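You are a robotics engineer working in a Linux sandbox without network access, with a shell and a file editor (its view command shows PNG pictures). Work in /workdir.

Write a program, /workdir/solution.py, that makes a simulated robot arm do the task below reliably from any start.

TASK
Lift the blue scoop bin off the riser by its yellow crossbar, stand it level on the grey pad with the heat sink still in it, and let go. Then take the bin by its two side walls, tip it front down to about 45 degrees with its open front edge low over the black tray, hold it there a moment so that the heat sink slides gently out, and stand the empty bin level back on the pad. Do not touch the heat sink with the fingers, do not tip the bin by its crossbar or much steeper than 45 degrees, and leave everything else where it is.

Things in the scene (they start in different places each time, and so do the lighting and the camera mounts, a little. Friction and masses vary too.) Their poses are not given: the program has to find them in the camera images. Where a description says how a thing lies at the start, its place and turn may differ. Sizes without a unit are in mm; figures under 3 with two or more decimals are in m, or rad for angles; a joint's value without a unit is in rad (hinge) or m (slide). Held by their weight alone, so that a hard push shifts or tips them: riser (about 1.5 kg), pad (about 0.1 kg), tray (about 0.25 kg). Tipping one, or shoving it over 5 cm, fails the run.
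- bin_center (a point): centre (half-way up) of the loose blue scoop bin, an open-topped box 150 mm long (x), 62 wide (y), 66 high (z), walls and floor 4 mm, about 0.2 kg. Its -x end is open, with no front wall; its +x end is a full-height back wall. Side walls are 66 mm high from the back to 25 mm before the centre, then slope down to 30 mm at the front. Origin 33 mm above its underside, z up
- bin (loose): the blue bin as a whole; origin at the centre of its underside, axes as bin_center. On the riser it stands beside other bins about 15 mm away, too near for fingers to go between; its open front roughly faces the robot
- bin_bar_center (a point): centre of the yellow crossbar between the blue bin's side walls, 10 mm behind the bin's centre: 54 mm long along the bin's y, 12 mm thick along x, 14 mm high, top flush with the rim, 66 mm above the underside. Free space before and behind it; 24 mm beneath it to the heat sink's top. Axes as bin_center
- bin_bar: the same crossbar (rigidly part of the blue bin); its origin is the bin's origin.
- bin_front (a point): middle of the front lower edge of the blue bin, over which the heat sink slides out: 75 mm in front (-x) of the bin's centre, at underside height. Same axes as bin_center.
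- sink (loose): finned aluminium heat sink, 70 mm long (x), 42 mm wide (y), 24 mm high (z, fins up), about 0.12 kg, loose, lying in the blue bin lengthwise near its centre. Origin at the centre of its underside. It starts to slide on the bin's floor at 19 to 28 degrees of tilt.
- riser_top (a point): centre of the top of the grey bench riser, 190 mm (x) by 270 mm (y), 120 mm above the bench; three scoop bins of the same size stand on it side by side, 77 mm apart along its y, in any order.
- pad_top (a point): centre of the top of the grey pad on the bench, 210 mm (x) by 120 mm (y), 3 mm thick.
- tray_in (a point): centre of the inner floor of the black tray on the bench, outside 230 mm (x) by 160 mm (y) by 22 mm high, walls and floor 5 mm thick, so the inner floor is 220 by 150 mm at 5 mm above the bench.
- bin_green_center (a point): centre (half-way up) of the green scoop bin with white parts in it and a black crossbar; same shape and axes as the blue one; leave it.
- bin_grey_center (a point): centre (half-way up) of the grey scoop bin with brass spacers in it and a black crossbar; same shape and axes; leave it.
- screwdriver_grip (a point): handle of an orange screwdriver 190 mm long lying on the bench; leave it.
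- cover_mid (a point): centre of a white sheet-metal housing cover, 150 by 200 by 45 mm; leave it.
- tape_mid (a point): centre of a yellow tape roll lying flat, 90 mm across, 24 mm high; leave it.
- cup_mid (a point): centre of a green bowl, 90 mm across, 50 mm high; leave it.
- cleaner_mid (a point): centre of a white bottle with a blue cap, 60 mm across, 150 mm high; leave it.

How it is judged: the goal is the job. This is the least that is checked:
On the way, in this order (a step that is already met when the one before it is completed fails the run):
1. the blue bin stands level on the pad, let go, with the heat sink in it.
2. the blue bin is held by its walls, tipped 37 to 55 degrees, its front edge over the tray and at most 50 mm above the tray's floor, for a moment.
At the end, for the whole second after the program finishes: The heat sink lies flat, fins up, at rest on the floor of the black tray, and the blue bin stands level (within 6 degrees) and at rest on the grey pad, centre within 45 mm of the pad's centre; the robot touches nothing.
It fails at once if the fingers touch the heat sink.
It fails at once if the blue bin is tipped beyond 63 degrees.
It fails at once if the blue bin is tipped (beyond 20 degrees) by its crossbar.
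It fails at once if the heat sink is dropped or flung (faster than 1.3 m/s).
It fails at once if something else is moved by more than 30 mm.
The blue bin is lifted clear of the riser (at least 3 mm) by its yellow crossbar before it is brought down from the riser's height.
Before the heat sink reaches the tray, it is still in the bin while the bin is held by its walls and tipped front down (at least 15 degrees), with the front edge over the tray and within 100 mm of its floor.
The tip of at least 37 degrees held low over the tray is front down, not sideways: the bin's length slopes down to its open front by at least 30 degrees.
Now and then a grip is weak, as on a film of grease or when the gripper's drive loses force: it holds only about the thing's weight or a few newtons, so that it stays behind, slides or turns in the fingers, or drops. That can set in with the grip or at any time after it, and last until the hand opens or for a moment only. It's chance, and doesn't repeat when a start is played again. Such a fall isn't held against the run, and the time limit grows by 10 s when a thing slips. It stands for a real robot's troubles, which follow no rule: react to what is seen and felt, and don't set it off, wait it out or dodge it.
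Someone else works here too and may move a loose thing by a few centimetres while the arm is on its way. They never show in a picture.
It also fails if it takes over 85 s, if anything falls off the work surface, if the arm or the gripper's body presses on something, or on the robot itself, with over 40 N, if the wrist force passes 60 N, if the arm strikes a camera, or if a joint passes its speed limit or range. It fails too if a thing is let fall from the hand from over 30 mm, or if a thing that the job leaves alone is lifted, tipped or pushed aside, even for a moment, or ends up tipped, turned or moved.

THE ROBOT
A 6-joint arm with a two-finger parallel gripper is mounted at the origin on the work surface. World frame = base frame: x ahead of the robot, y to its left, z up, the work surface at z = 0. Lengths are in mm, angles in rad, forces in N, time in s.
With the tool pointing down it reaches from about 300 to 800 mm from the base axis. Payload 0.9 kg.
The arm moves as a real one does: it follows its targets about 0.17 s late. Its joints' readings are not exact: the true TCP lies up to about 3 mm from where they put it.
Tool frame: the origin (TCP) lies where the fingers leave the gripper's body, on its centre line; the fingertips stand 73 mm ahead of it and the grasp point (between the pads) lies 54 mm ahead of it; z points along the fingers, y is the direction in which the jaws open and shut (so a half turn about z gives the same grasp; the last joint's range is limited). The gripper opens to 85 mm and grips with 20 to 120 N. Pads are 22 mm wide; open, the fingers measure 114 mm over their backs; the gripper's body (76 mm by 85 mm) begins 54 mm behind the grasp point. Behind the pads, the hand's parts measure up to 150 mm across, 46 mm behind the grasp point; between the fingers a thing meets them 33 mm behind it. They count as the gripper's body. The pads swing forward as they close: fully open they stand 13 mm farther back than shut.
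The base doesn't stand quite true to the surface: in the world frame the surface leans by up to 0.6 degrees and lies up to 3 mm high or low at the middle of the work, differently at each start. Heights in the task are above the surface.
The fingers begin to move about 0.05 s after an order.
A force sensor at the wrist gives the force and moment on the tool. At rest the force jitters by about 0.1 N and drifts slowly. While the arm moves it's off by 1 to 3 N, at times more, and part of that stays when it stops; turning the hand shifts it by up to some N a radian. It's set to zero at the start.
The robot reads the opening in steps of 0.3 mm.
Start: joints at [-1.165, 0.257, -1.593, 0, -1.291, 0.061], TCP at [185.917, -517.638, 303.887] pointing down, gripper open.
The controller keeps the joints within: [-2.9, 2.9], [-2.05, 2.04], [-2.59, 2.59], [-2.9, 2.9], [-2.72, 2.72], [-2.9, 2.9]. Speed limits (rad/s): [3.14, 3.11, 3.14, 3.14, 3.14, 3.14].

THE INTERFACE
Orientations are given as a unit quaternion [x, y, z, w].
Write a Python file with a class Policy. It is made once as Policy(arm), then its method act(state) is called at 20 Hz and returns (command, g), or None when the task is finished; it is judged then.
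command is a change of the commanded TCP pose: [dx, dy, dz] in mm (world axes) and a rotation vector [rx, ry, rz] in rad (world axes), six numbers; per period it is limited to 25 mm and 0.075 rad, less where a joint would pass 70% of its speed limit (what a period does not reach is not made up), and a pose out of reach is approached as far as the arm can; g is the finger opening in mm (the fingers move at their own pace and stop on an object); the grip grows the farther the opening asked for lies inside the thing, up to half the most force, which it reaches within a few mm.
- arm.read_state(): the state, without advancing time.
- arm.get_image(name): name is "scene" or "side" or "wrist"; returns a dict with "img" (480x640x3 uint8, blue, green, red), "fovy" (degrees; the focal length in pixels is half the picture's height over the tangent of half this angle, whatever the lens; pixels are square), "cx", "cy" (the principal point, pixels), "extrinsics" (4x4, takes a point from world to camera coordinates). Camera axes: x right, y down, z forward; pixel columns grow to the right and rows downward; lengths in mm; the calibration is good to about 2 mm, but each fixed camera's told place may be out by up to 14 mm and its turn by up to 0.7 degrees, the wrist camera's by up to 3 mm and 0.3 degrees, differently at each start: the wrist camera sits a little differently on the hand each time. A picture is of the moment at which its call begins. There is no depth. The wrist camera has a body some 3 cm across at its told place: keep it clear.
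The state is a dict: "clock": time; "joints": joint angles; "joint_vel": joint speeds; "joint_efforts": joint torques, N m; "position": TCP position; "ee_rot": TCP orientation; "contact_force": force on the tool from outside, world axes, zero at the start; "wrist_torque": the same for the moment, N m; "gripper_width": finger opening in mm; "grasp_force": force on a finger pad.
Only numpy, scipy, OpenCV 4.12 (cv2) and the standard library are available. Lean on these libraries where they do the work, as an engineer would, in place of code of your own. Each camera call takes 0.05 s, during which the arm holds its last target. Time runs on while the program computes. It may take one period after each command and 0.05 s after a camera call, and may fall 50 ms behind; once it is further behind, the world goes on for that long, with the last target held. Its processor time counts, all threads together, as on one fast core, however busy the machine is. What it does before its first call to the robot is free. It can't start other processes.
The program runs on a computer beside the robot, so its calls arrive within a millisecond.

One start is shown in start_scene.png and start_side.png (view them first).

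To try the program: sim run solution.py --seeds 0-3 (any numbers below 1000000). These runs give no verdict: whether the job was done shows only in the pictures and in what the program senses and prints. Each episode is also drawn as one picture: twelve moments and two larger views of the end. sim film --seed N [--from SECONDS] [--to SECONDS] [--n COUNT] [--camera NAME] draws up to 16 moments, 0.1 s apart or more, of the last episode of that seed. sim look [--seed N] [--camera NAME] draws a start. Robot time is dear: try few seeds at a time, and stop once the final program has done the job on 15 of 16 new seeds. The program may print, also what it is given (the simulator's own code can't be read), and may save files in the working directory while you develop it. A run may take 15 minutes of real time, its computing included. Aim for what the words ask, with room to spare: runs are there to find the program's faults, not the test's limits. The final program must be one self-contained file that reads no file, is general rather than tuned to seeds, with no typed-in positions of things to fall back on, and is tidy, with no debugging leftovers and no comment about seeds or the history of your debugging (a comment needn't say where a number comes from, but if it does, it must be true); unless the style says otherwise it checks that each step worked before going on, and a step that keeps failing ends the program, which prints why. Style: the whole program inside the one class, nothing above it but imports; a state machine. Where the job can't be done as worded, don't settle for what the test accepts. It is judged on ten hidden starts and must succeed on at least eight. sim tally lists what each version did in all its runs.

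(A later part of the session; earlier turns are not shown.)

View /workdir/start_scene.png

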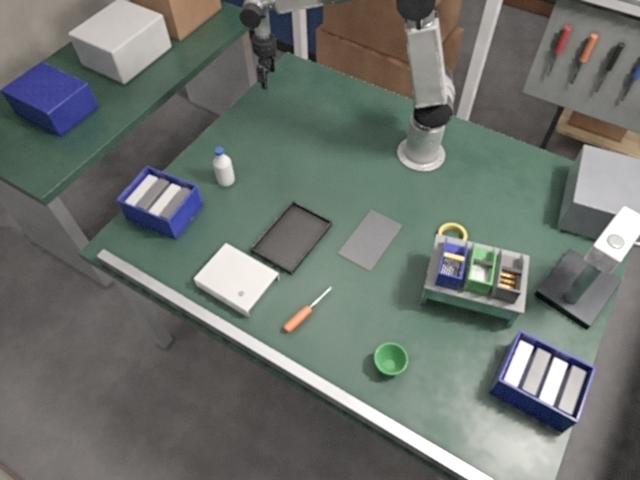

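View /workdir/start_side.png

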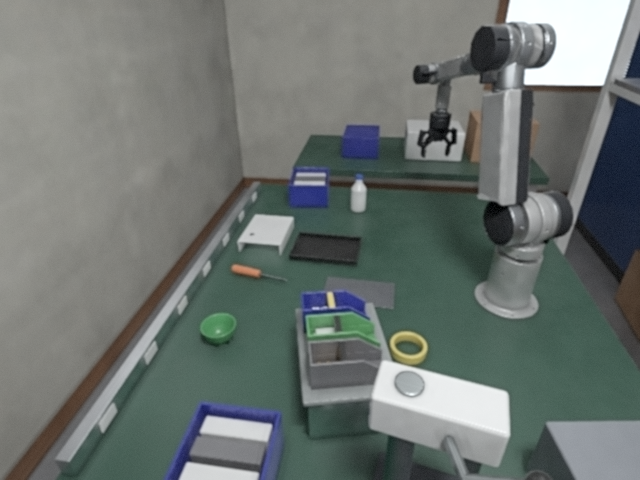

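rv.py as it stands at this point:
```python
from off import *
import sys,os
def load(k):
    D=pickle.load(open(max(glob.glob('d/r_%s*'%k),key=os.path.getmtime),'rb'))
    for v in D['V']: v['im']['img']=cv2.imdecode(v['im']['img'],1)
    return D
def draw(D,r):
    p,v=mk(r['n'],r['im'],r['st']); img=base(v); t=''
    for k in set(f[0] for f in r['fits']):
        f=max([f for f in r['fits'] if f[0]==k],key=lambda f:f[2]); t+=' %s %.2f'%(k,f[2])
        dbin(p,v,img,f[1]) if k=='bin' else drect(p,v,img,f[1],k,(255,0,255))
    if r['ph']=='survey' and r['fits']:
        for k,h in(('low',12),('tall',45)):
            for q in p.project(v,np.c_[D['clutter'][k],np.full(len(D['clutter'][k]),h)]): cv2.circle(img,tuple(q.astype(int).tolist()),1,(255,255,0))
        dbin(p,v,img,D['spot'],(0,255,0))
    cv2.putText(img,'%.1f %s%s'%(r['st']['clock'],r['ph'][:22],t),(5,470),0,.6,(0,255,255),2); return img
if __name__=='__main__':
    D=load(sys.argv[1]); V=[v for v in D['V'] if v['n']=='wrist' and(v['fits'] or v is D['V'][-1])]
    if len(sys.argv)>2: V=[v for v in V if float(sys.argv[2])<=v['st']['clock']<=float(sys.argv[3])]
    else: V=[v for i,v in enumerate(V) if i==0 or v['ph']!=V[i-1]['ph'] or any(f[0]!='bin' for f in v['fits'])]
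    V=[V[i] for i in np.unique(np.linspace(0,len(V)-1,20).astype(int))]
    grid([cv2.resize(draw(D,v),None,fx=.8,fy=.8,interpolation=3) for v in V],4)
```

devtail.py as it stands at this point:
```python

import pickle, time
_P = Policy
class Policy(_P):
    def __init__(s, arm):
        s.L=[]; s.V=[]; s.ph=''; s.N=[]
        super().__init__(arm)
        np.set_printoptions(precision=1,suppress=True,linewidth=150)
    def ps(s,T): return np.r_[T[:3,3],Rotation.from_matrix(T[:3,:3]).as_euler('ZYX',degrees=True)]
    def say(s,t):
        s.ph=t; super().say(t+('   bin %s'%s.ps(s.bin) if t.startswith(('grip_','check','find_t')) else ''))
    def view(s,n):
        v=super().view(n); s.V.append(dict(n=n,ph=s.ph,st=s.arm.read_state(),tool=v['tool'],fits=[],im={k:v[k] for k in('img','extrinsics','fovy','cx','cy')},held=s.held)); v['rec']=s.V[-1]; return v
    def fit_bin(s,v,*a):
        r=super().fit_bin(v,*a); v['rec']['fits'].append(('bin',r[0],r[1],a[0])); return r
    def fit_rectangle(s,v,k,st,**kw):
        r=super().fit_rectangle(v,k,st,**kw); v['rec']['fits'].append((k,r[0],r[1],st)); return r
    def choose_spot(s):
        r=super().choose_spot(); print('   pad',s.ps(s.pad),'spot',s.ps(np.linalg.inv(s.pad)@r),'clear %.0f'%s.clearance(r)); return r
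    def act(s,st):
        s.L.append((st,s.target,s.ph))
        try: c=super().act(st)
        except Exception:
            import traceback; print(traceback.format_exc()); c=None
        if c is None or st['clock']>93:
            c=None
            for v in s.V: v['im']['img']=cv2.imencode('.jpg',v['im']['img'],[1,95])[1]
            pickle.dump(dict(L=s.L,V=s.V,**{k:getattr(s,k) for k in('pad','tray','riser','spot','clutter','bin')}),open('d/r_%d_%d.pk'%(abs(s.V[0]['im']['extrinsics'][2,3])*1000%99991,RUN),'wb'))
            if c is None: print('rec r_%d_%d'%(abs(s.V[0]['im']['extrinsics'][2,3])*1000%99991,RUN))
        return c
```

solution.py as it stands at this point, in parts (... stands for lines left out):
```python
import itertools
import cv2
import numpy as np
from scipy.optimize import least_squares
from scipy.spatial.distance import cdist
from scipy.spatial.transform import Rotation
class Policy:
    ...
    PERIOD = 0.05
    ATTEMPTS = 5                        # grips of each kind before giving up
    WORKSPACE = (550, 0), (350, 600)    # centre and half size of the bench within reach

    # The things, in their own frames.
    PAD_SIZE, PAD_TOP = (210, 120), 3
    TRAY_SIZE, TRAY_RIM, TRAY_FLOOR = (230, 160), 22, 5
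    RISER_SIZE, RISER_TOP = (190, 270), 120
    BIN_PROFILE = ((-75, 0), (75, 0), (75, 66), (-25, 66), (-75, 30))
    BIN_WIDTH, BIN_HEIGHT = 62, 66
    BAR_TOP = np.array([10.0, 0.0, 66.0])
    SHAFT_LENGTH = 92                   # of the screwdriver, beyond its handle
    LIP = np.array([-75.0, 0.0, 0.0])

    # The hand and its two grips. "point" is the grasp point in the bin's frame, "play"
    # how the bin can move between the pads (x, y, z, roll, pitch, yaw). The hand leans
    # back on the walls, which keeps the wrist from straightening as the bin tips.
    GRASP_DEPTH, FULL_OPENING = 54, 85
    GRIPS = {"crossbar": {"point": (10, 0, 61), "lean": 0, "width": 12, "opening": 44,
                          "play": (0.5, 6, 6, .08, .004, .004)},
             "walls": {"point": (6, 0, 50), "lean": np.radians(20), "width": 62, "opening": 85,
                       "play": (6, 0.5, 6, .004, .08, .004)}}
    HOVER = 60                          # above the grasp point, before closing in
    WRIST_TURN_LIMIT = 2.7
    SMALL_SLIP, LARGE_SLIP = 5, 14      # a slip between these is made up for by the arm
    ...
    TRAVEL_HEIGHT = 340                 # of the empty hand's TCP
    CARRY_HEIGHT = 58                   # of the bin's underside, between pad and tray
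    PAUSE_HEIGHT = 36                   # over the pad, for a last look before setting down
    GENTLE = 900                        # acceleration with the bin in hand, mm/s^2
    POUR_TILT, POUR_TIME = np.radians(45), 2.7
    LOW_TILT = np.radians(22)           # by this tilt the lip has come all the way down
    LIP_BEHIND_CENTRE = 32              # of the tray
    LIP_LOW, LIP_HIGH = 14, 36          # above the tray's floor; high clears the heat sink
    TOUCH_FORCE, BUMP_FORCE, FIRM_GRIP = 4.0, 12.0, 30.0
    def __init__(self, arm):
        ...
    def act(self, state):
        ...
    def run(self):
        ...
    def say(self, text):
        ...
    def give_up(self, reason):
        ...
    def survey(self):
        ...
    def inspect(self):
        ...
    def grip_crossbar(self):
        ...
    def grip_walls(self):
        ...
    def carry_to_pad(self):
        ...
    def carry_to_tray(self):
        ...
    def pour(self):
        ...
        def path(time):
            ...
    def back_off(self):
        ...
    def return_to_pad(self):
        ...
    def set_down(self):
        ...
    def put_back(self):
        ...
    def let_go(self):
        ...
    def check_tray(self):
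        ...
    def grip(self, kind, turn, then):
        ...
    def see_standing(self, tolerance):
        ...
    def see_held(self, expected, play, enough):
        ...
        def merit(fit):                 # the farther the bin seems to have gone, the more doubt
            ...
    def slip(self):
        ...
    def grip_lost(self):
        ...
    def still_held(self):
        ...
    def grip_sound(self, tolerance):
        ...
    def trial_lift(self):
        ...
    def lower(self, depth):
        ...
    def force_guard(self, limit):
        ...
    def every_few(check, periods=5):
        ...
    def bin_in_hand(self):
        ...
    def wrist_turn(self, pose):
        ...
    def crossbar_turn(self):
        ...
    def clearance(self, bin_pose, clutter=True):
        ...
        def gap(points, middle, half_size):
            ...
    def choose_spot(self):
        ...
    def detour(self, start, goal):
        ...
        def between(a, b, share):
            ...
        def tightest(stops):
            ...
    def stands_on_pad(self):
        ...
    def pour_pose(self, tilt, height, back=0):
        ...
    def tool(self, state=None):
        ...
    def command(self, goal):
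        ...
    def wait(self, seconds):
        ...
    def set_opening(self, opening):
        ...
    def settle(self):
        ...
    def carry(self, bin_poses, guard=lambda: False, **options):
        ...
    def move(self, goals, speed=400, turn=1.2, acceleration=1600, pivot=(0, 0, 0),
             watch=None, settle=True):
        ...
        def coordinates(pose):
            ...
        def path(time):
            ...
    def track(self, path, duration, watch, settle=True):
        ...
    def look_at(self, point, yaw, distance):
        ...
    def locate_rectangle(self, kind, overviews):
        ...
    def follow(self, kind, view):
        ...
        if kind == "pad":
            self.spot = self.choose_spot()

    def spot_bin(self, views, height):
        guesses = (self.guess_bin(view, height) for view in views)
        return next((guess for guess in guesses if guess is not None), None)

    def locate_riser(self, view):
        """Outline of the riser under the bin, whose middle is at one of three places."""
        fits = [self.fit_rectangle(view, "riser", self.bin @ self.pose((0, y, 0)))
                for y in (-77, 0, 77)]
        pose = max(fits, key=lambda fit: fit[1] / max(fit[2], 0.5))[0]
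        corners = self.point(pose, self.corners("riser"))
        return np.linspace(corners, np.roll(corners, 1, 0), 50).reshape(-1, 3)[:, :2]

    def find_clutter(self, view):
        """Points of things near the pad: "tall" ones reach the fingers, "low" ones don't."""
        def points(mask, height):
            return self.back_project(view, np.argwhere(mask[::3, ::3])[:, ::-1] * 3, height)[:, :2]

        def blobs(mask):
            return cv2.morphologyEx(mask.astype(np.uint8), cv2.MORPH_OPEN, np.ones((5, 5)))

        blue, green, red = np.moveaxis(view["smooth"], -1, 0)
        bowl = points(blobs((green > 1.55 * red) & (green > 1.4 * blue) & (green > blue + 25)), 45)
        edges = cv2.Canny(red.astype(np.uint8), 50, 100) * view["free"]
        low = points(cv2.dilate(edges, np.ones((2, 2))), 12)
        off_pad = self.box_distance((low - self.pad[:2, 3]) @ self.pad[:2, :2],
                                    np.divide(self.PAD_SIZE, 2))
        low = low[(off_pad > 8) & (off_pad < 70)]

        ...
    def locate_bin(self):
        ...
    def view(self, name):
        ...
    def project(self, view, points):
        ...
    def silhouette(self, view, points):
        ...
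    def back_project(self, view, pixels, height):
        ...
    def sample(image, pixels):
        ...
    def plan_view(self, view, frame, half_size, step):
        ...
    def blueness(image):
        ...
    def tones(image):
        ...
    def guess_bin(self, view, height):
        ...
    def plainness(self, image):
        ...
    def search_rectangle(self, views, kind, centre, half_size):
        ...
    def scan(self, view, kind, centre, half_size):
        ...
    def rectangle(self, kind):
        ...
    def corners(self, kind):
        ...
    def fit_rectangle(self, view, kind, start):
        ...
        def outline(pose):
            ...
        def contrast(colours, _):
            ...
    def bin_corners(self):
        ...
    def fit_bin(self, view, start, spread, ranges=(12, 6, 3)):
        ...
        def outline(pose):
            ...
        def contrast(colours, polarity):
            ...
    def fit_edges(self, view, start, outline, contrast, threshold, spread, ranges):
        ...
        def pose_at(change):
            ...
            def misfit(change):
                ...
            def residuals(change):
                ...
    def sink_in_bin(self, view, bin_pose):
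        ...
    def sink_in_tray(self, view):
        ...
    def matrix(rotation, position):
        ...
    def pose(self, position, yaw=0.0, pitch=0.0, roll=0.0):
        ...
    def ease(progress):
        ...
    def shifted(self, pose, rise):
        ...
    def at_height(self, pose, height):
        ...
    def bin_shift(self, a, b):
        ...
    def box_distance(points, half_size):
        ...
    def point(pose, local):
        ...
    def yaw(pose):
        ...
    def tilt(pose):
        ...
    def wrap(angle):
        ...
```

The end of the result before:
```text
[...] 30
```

```bash
cd /workdir && cat > tr.py <<'E'
from rv import *
def cases():
    for f in sorted(glob.glob('d/r_*')):
        D=pickle.load(open(f,'rb'))
        r=next(v for v in D['V'] if any(x[0]=='riser' for x in v['fits']))
        r['im']['img']=cv2.imdecode(r['im']['img'],1)
        p,v=mk(r['n'],r['im'],r['st']); p.bin=[x for x in r['fits'] if x[0]=='bin'][-1][1]; p.pad=D['pad']; p.tray=D['tray']
        yield f,D,p,v
if __name__=='__main__':
  out=[]
  for i,(f,D,p,v) in enumerate(cases()):
    F=[p.fit_rectangle(v,'riser',p.bin@p.pose((0,y,0))) for y in(-77,0,77)]
    b=max(range(3),key=lambda k:F[k][1]/max(F[k][2],.5))
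    print(i,f,b,[(round(x[1],2),round(x[2],2)) for x in F],ps(np.linalg.inv(p.bin)@F[b][0])[:4])
    img=base(v); drect(p,v,img,F[b][0],'riser',(255,0,255)); cv2.putText(img,str(i),(150,40),0,1,(0,255,255),2); out.append(img[:440,130:510])
  grid(out,7)
E
python3 tr.py | sed 's/np.float64//g'
```

View /workdir/m.png

```text
0 d/r_1019_16.pk 2 [((0.53), (0.91)), ((0.63), (0.9)), ((0.41), (0.54))] [-5.48 76.58 -3.42 -0.4 ]
1 d/r_1157_16.pk 2 [((0.38), (0.97)), ((0.39), (0.82)), ((0.47), (0.49))] [-3.85 76.79  0.48  1.17]
2 d/r_12540_16.pk 2 [((0.44), (0.7)), ((0.66), (0.92)), ((0.41), (0.57))] [ 5.   89.99 -2.21 -1.11]
3 d/r_13446_16.pk 2 [((0.42), (0.72)), ((0.53), (0.92)), ((0.57), (0.58))] [ 4.39 76.95  0.83 -1.27]
4 d/r_14224_16.pk 2 [((0.28), (0.69)), ((0.38), (0.88)), ((0.48), (0.55))] [-4.7  76.62 -1.25  1.  ]
5 d/r_15873_16.pk 2 [((0.33), (0.71)), ((0.47), (0.91)), ((0.59), (0.6))] [10.01 75.51 -0.44 -1.23]
6 d/r_16373_16.pk 2 [((0.38), (0.71)), ((0.47), (0.92)), ((0.56), (0.57))] [ 3.56 77.29 -1.71  0.84]
7 d/r_20441_16.pk 1 [((0.48), (0.95)), ((0.67), (0.87)), ((0.41), (0.54))] [1.39 2.45 1.04 0.08]
8 d/r_20482_16.pk 0 [((0.67), (0.73)), ((0.54), (0.9)), ((0.26), (0.58))] [ 11.66 -76.02  -1.11   0.85]
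9 d/r_20804_16.pk 2 [((0.33), (0.72)), ((0.43), (0.9)), ((0.53), (0.56))] [-3.73 78.79  3.57 -0.36]
10 d/r_25011_16.pk 2 [((0.28), (0.7)), ((0.49), (0.92)), ((0.61), (0.61))] [10.53 77.22  0.55  0.51]
11 d/r_26768_16.pk 2 [((0.71), (0.96)), ((0.5), (0.88)), ((0.38), (0.52))] [-5.22 85.45 -4.08 -0.15]
12 d/r_2701_16.pk 2 [((0.37), (0.72)), ((0.38), (0.88)), ((0.43), (0.51))] [-5.06 76.23  0.8  -0.18]
13 d/r_30101_16.pk 0 [((0.72), (0.8)), ((0.52), (0.88)), ((0.42), (0.54))] [  5.4  -76.41  -1.62  -0.01]
14 d/r_30612_16.pk 2 [((0.51), (0.73)), ((0.65), (0.88)), ((0.47), (0.59))] [ 5.29 78.22 -1.7   0.27]
15 d/r_31636_16.pk 2 [((0.36), (0.75)), ((0.39), (0.86)), ((0.47), (0.48))] [-6.23 77.83  1.61  1.04]
16 d/r_4318_16.pk 2 [((0.32), (0.69)), ((0.39), (0.89)), ((0.55), (0.57))] [-3.42 76.77  3.88  0.28]
17 d/r_462_16.pk 0 [((0.68), (0.85)), ((0.51), (0.88)), ((0.32), (0.56))] [ -8.47 -76.39  -2.65  -0.45]
18 d/r_47239_15.pk 2 [((0.49), (0.73)), ((0.59), (0.92)), ((0.47), (0.57))] [-1.06 77.4   0.41 -0.04]
19 d/r_4877_16.pk 2 [((0.32), (0.7)), ((0.43), (0.89)), ((0.55), (0.55))] [ 9.39 77.46  0.2   1.13]
20 d/r_6912_16.pk 2 [((0.46), (0.72)), ((0.48), (0.91)), ((0.55), (0.56))] [ 7.48 77.66  1.16 -0.43]
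21 d/r_92578_15.pk 2 [((0.52), (0.72)), ((0.69), (0.92)), ((0.44), (0.57))] [-1.96 77.8   4.47 -0.6 ]
22 d/r_94658_16.pk 2 [((0.27), (0.72)), ((0.41), (0.91)), ((0.52), (0.59))] [-0.66 77.69  3.24 -0.82]
23 d/r_97161_16.pk 2 [((0.42), (0.81)), ((0.46), (0.92)), ((0.51), (0.55))] [ 6.34 76.16 -2.09 -1.33]
24 d/r_99340_16.pk 2 [((0.53), (0.71)), ((0.74), (0.92)), ((0.48), (0.57))] [ 0.15 90.6  -2.02  1.33]
25 d/r_99513_16.pk 1 [((0.44), (0.72)), ((0.79), (0.93)), ((0.28), (0.56))] [ 0.73 -2.11  0.06 -1.22]
```

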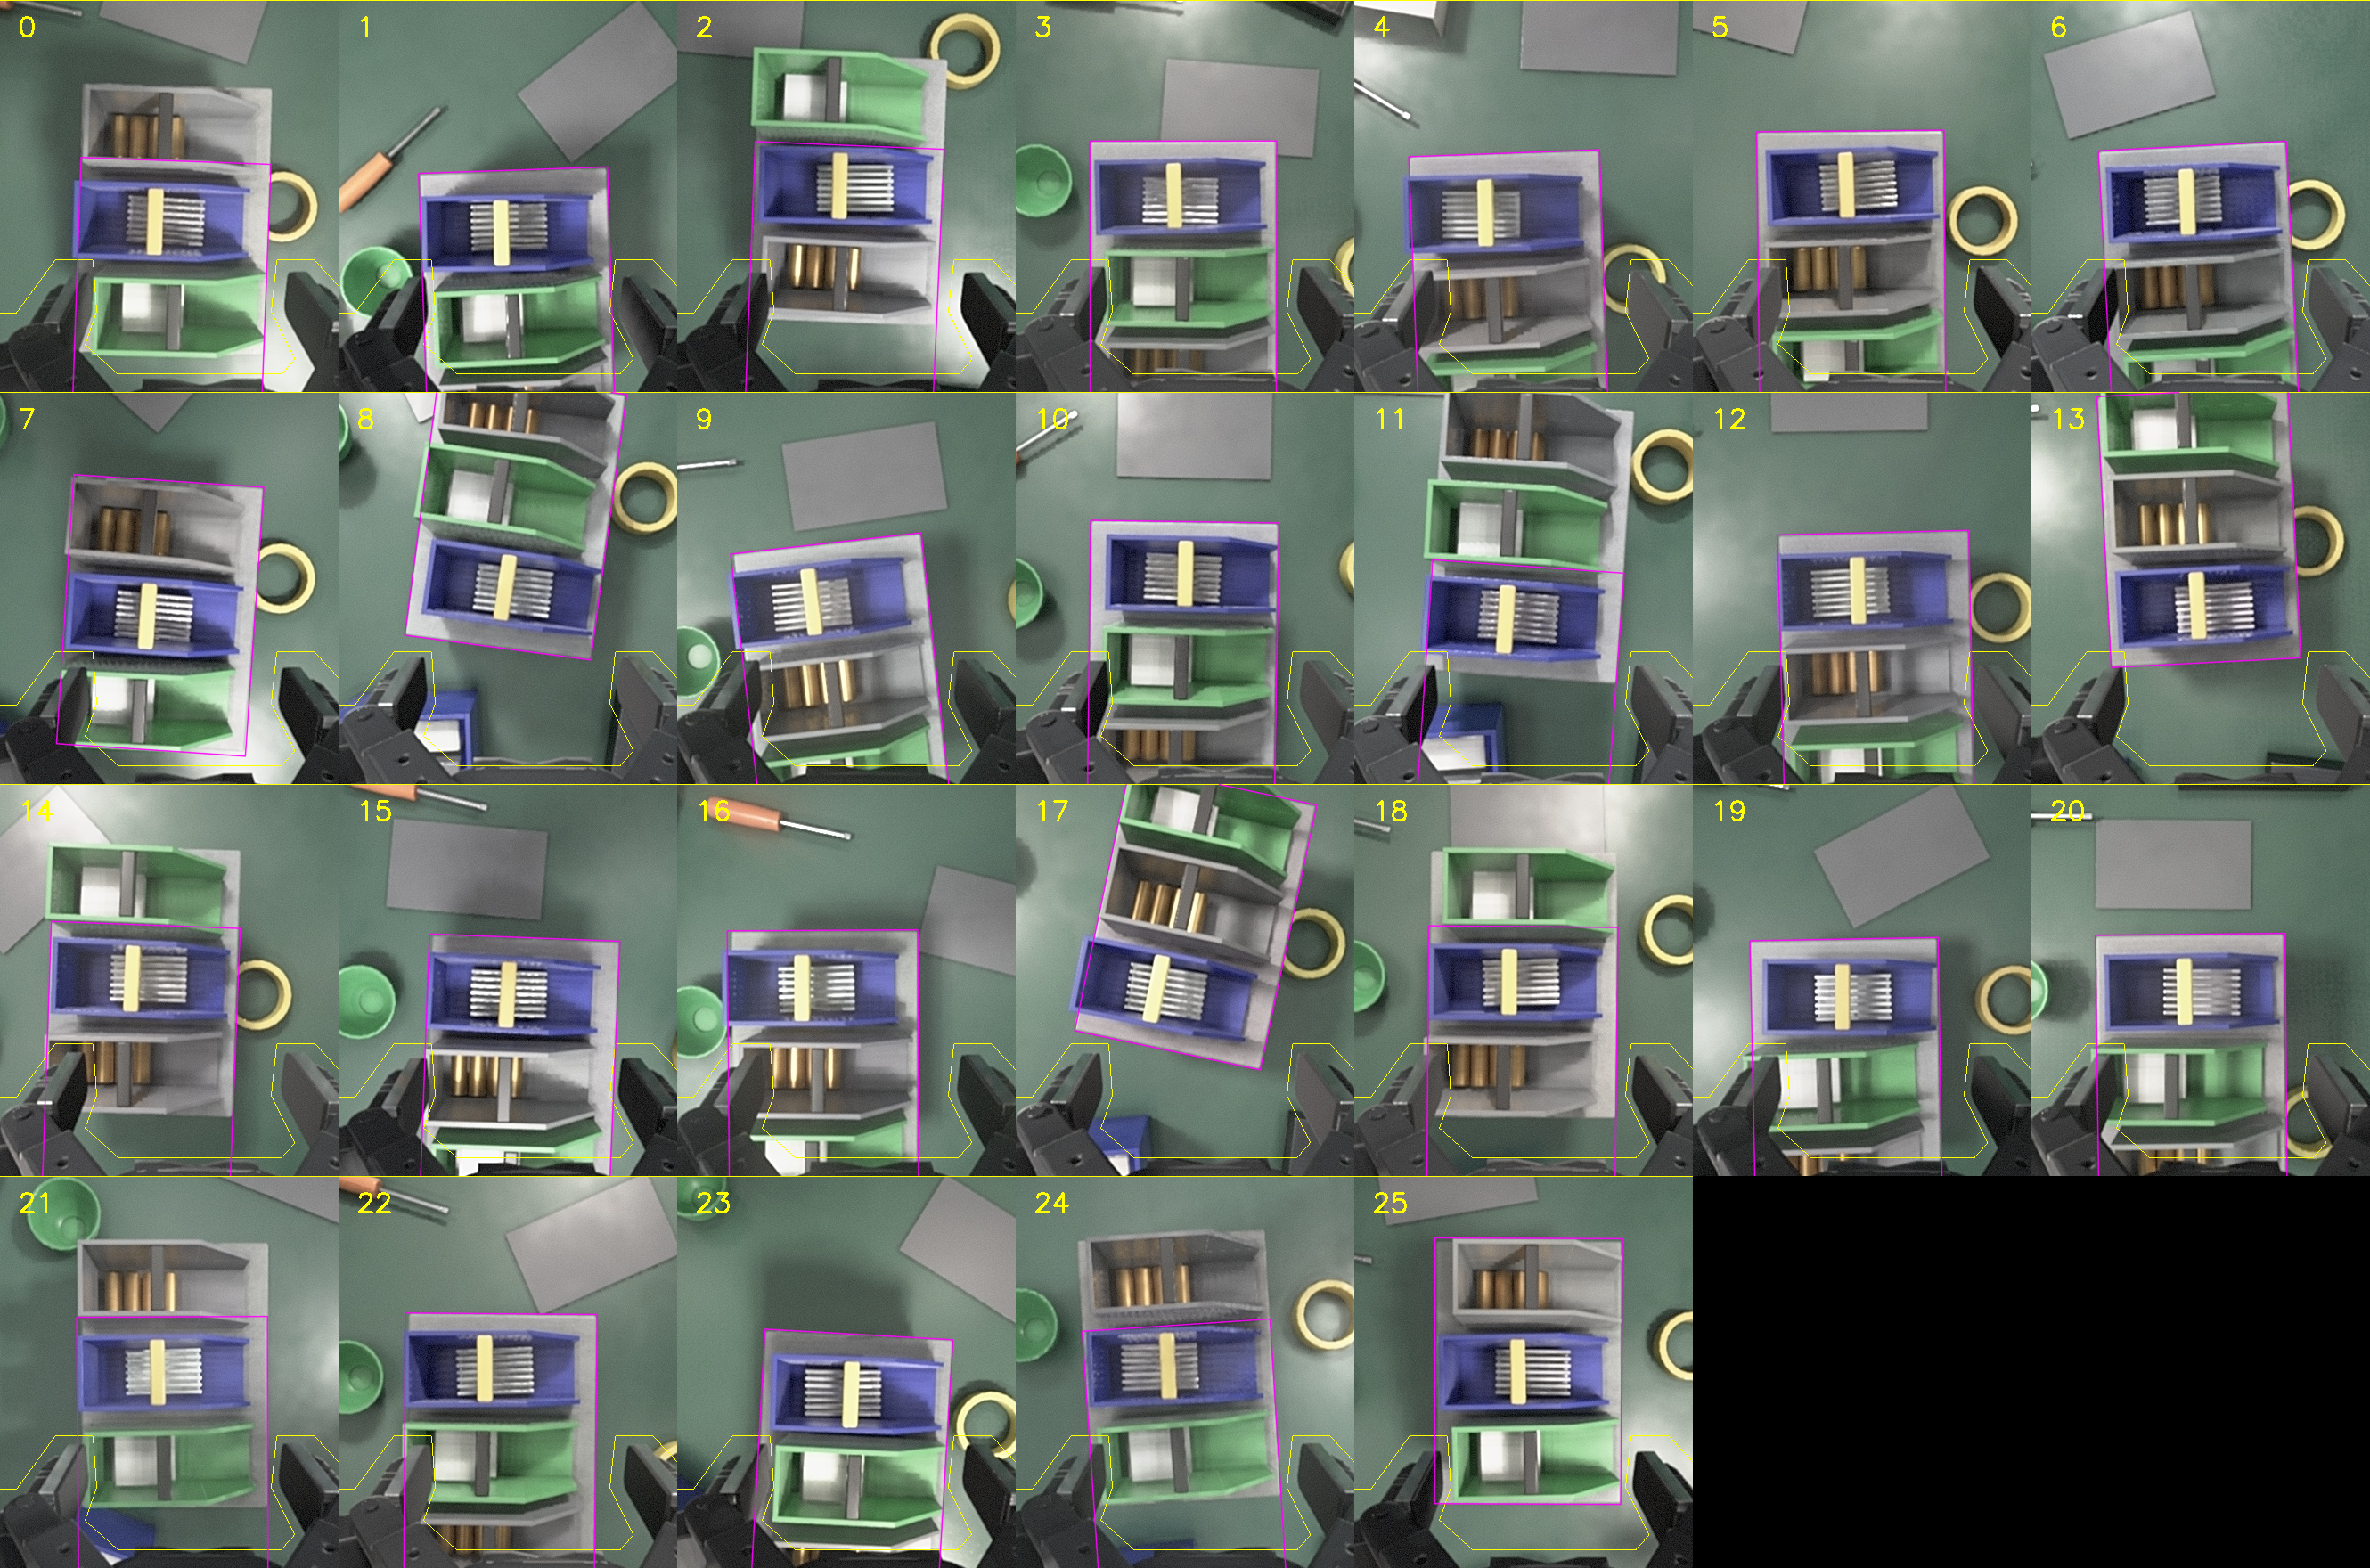

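```bash
cd /workdir && cat > tr2.py <<'E'
from tr import *
truth=[1,2,1,2,2,2,2,1,0,2,2,0,2,0,1,2,2,0,1,2,2,1,2,2,1,1]
for i,(f,D,p,v) in enumerate(cases()):
    o=[]
    for y in(-77,77):
        im,val=p.plan_view(v,p.bin@p.pose((10,y,66)),(40,20),2)
        l=p.tones(im)[...,0]
        g=np.abs(np.gradient(l,axis=0)); 
        prof=np.abs(np.diff(l,2*0+1,axis=0).mean(1))
        e=np.abs((l[2:]-l[:-2]).mean(1))
        bar=np.max(np.minimum(e[6:],e[:-6]))
        o.append((round(float(p.plainness(im).mean()),2),round(float((cv2.morphologyEx(l,cv2.MORPH_GRADIENT,np.ones((3,3)))>.8).mean()),2),round(float(bar),2),round(float(val.mean()),2)))
    print(i,'occ',[truth[i]<2,truth[i]>0],o)
E
python3 tr2.py
```

```text
0 occ [True, True] [(-0.12, 0.61, 1.46, 1.0), (-0.13, 0.48, 1.55, 1.0)]
1 occ [False, True] [(0.01, 0.05, 0.12, 1.0), (-0.23, 0.63, 1.45, 1.0)]
2 occ [True, True] [(-0.08, 0.39, 1.02, 1.0), (-0.31, 0.72, 2.74, 1.0)]
3 occ [False, True] [(0.68, 0.04, 0.07, 1.0), (-0.0, 0.46, 0.59, 1.0)]
4 occ [False, True] [(0.27, 0.0, 0.06, 1.0), (-0.21, 0.66, 1.14, 0.88)]
5 occ [False, True] [(0.43, 0.0, 0.05, 1.0), (-0.21, 0.67, 1.28, 1.0)]
6 occ [False, True] [(0.26, 0.18, 0.06, 1.0), (-0.29, 0.75, 2.21, 1.0)]
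7 occ [True, True] [(-0.1, 0.6, 1.34, 1.0), (-0.18, 0.53, 1.43, 0.97)]
8 occ [True, False] [(-0.03, 0.33, 1.22, 1.0), (0.07, 0.14, 0.32, 1.0)]
9 occ [False, True] [(0.46, 0.09, 0.05, 1.0), (-0.28, 0.68, 1.69, 0.99)]
10 occ [False, True] [(0.35, 0.14, 0.04, 1.0), (0.05, 0.42, 1.33, 1.0)]
11 occ [True, False] [(0.05, 0.39, 1.47, 1.0), (-0.25, 0.43, 0.54, 0.99)]
12 occ [False, True] [(0.11, 0.0, 0.05, 1.0), (-0.27, 0.71, 1.89, 1.0)]
13 occ [True, False] [(-0.07, 0.56, 1.79, 1.0), (0.19, 0.0, 0.08, 1.0)]
14 occ [True, True] [(0.01, 0.36, 1.72, 1.0), (-0.22, 0.68, 1.53, 0.83)]
15 occ [False, True] [(0.52, 0.15, 0.13, 1.0), (-0.24, 0.68, 1.86, 1.0)]
16 occ [False, True] [(0.01, 0.0, 0.05, 1.0), (-0.18, 0.57, 1.7, 0.8)]
17 occ [True, False] [(-0.34, 0.72, 1.81, 1.0), (0.01, 0.1, 0.66, 0.76)]
18 occ [True, True] [(-0.11, 0.49, 0.98, 1.0), (-0.08, 0.56, 1.27, 1.0)]
19 occ [False, True] [(0.33, 0.12, 0.16, 1.0), (-0.15, 0.54, 2.15, 1.0)]
20 occ [False, True] [(0.63, 0.1, 0.03, 1.0), (-0.13, 0.52, 2.28, 1.0)]
21 occ [True, True] [(0.0, 0.49, 1.3, 1.0), (0.08, 0.35, 2.56, 1.0)]
22 occ [False, True] [(0.39, 0.07, 0.16, 1.0), (-0.06, 0.48, 1.73, 1.0)]
23 occ [False, True] [(0.13, 0.0, 0.07, 1.0), (-0.12, 0.44, 1.43, 1.0)]
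24 occ [True, True] [(-0.13, 0.56, 1.53, 1.0), (0.07, 0.38, 1.85, 1.0)]
25 occ [True, True] [(-0.21, 0.67, 1.83, 1.0), (-0.19, 0.59, 1.47, 1.0)]
```

```bash
cd /workdir && cp solution.py v19.py && python3 - <<'E'
s=open('solution.py').read()
a=s.index('    def locate_riser(self, view):'); b=s.index('        corners = self.point(pose, self.corners("riser"))')
s=s[:a]+'''    def locate_riser(self, view):
        """Outline of the riser under the bin, whose middle is at one of three places.

        The bins hide much of the outline, so the neighbours' crossbars count too.
        """
        def neighbour(y):               # positive if a crossbar's two edges show there
            image, _ = self.plan_view(view, self.bin @ self.pose(self.BAR_TOP + (0, y, 0)),
                                      (40, 20), 2)
            light = self.tones(image)[..., 0].mean(1)
            edges = np.abs(light[2:] - light[:-2])
            return min(np.minimum(edges[6:], edges[:-6]).max(), 1) - 0.5

        def rated(y):
            pose, matched, _ = self.fit_rectangle(view, "riser", self.bin @ self.pose((0, y, 0)))
            sides = [side for side in (-self.BIN_PITCH, self.BIN_PITCH) if side != -y]
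            return matched + 0.4 * sum(map(neighbour, sides)), pose

        _, pose = max(map(rated, (-self.BIN_PITCH, 0, self.BIN_PITCH)), key=lambda fit: fit[0])
'''+s[b:]
s=s.replace('''    BIN_WIDTH, BIN_HEIGHT = 62, 66
''','''    BIN_WIDTH, BIN_HEIGHT = 62, 66
    BIN_PITCH = 77                      # from bin to bin on the riser
''')
open('solution.py','w').write(s)
E
cat > tr3.py <<'E'
from tr import *
out=[]
for i,(f,D,p,v) in enumerate(cases()):
    p.riser=p.locate_riser(v); p.clutter=D['clutter']; sp=p.choose_spot()
    c=(p.riser.mean(0)-p.bin[:2,3])@p.bin[:2,:2]
    print(i,f,c,'spot',ps(np.linalg.inv(p.pad)@sp)[[0,1,3]],'clear %.0f'%p.clearance(sp),'mid %.0f'%p.clearance(p.pad,clutter=False))
    img=base(v)
    for q in p.project(v,np.c_[p.riser,np.full(len(p.riser),120)]): cv2.circle(img,tuple(q.astype(int).tolist()),1,(255,0,255),-1)
    cv2.putText(img,str(i),(150,40),0,1,(0,255,255),2); out.append(img[:440,130:510])
grid(out,7)
E
python3 tr3.py
```

View /workdir/m.png

```text
0 d/r_1019_16.pk [-6.01  0.47] spot [ 0. -0.  0.] clear 61 mid 85
1 d/r_1157_16.pk [-3.85 76.79] spot [ 0.  0. -0.] clear 26 mid 26
2 d/r_12540_16.pk [ 2.95 -0.73] spot [-16.  -0.  -0.] clear 18 mid 73
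3 d/r_13446_16.pk [ 4.39 76.95] spot [ 12. -24.   0.] clear 16 mid -8
4 d/r_14224_16.pk [-4.7  76.62] spot [-0.  0. -0.] clear 108 mid 108
5 d/r_15873_16.pk [10.01 75.51] spot [ 0. -0. -0.] clear 33 mid 155
6 d/r_16373_16.pk [ 3.56 77.29] spot [ 0. -0.  0.] clear 40 mid 40
7 d/r_20441_16.pk [1.39 2.45] spot [ 0.  0. -0.] clear 30 mid 148
8 d/r_20482_16.pk [ 11.66 -76.02] spot [ 0. -4. -0.] clear 18 mid 14
9 d/r_20804_16.pk [-3.73 78.79] spot [ 0.  0. -0.] clear 26 mid 26
10 d/r_25011_16.pk [10.52 77.22] spot [0. 0. 0.] clear 70 mid 70
11 d/r_26768_16.pk [ -5.21 -74.12] spot [0. 0. 0.] clear 25 mid 92
12 d/r_2701_16.pk [-5.06 76.23] spot [ 0. -0.  0.] clear 145 mid 145
13 d/r_30101_16.pk [  5.4  -76.41] spot [ 0.  0. -0.] clear 57 mid 83
14 d/r_30612_16.pk [ 5.8  -0.03] spot [ 8. -4.  0.] clear 16 mid 8
15 d/r_31636_16.pk [-6.23 77.83] spot [ 0.  0. -0.] clear 35 mid 35
16 d/r_4318_16.pk [-3.42 76.77] spot [ 0. -0.  0.] clear 30 mid 30
17 d/r_462_16.pk [ -8.48 -76.39] spot [0. 0. 0.] clear 94 mid 223
18 d/r_47239_15.pk [-1.85  1.95] spot [ 0. -8. -0.] clear 18 mid 10
19 d/r_4877_16.pk [ 9.39 77.46] spot [0. 0. 0.] clear 37 mid 37
20 d/r_6912_16.pk [ 7.48 77.66] spot [ 0.  0. -0.] clear 38 mid 38
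21 d/r_92578_15.pk [-3.18 -0.42] spot [0. 0. 0.] clear 66 mid 82
22 d/r_94658_16.pk [-0.67 77.69] spot [ 0. -0. -0.] clear 26 mid 26
23 d/r_97161_16.pk [ 6.34 76.16] spot [ 0.  0. -0.] clear 82 mid 82
24 d/r_99340_16.pk [ 2.4  -1.79] spot [ 0. -4. -0.] clear 19 mid 148
25 d/r_99513_16.pk [ 0.73 -2.11] spot [ 0. -0. -0.] clear 69 mid 69
```

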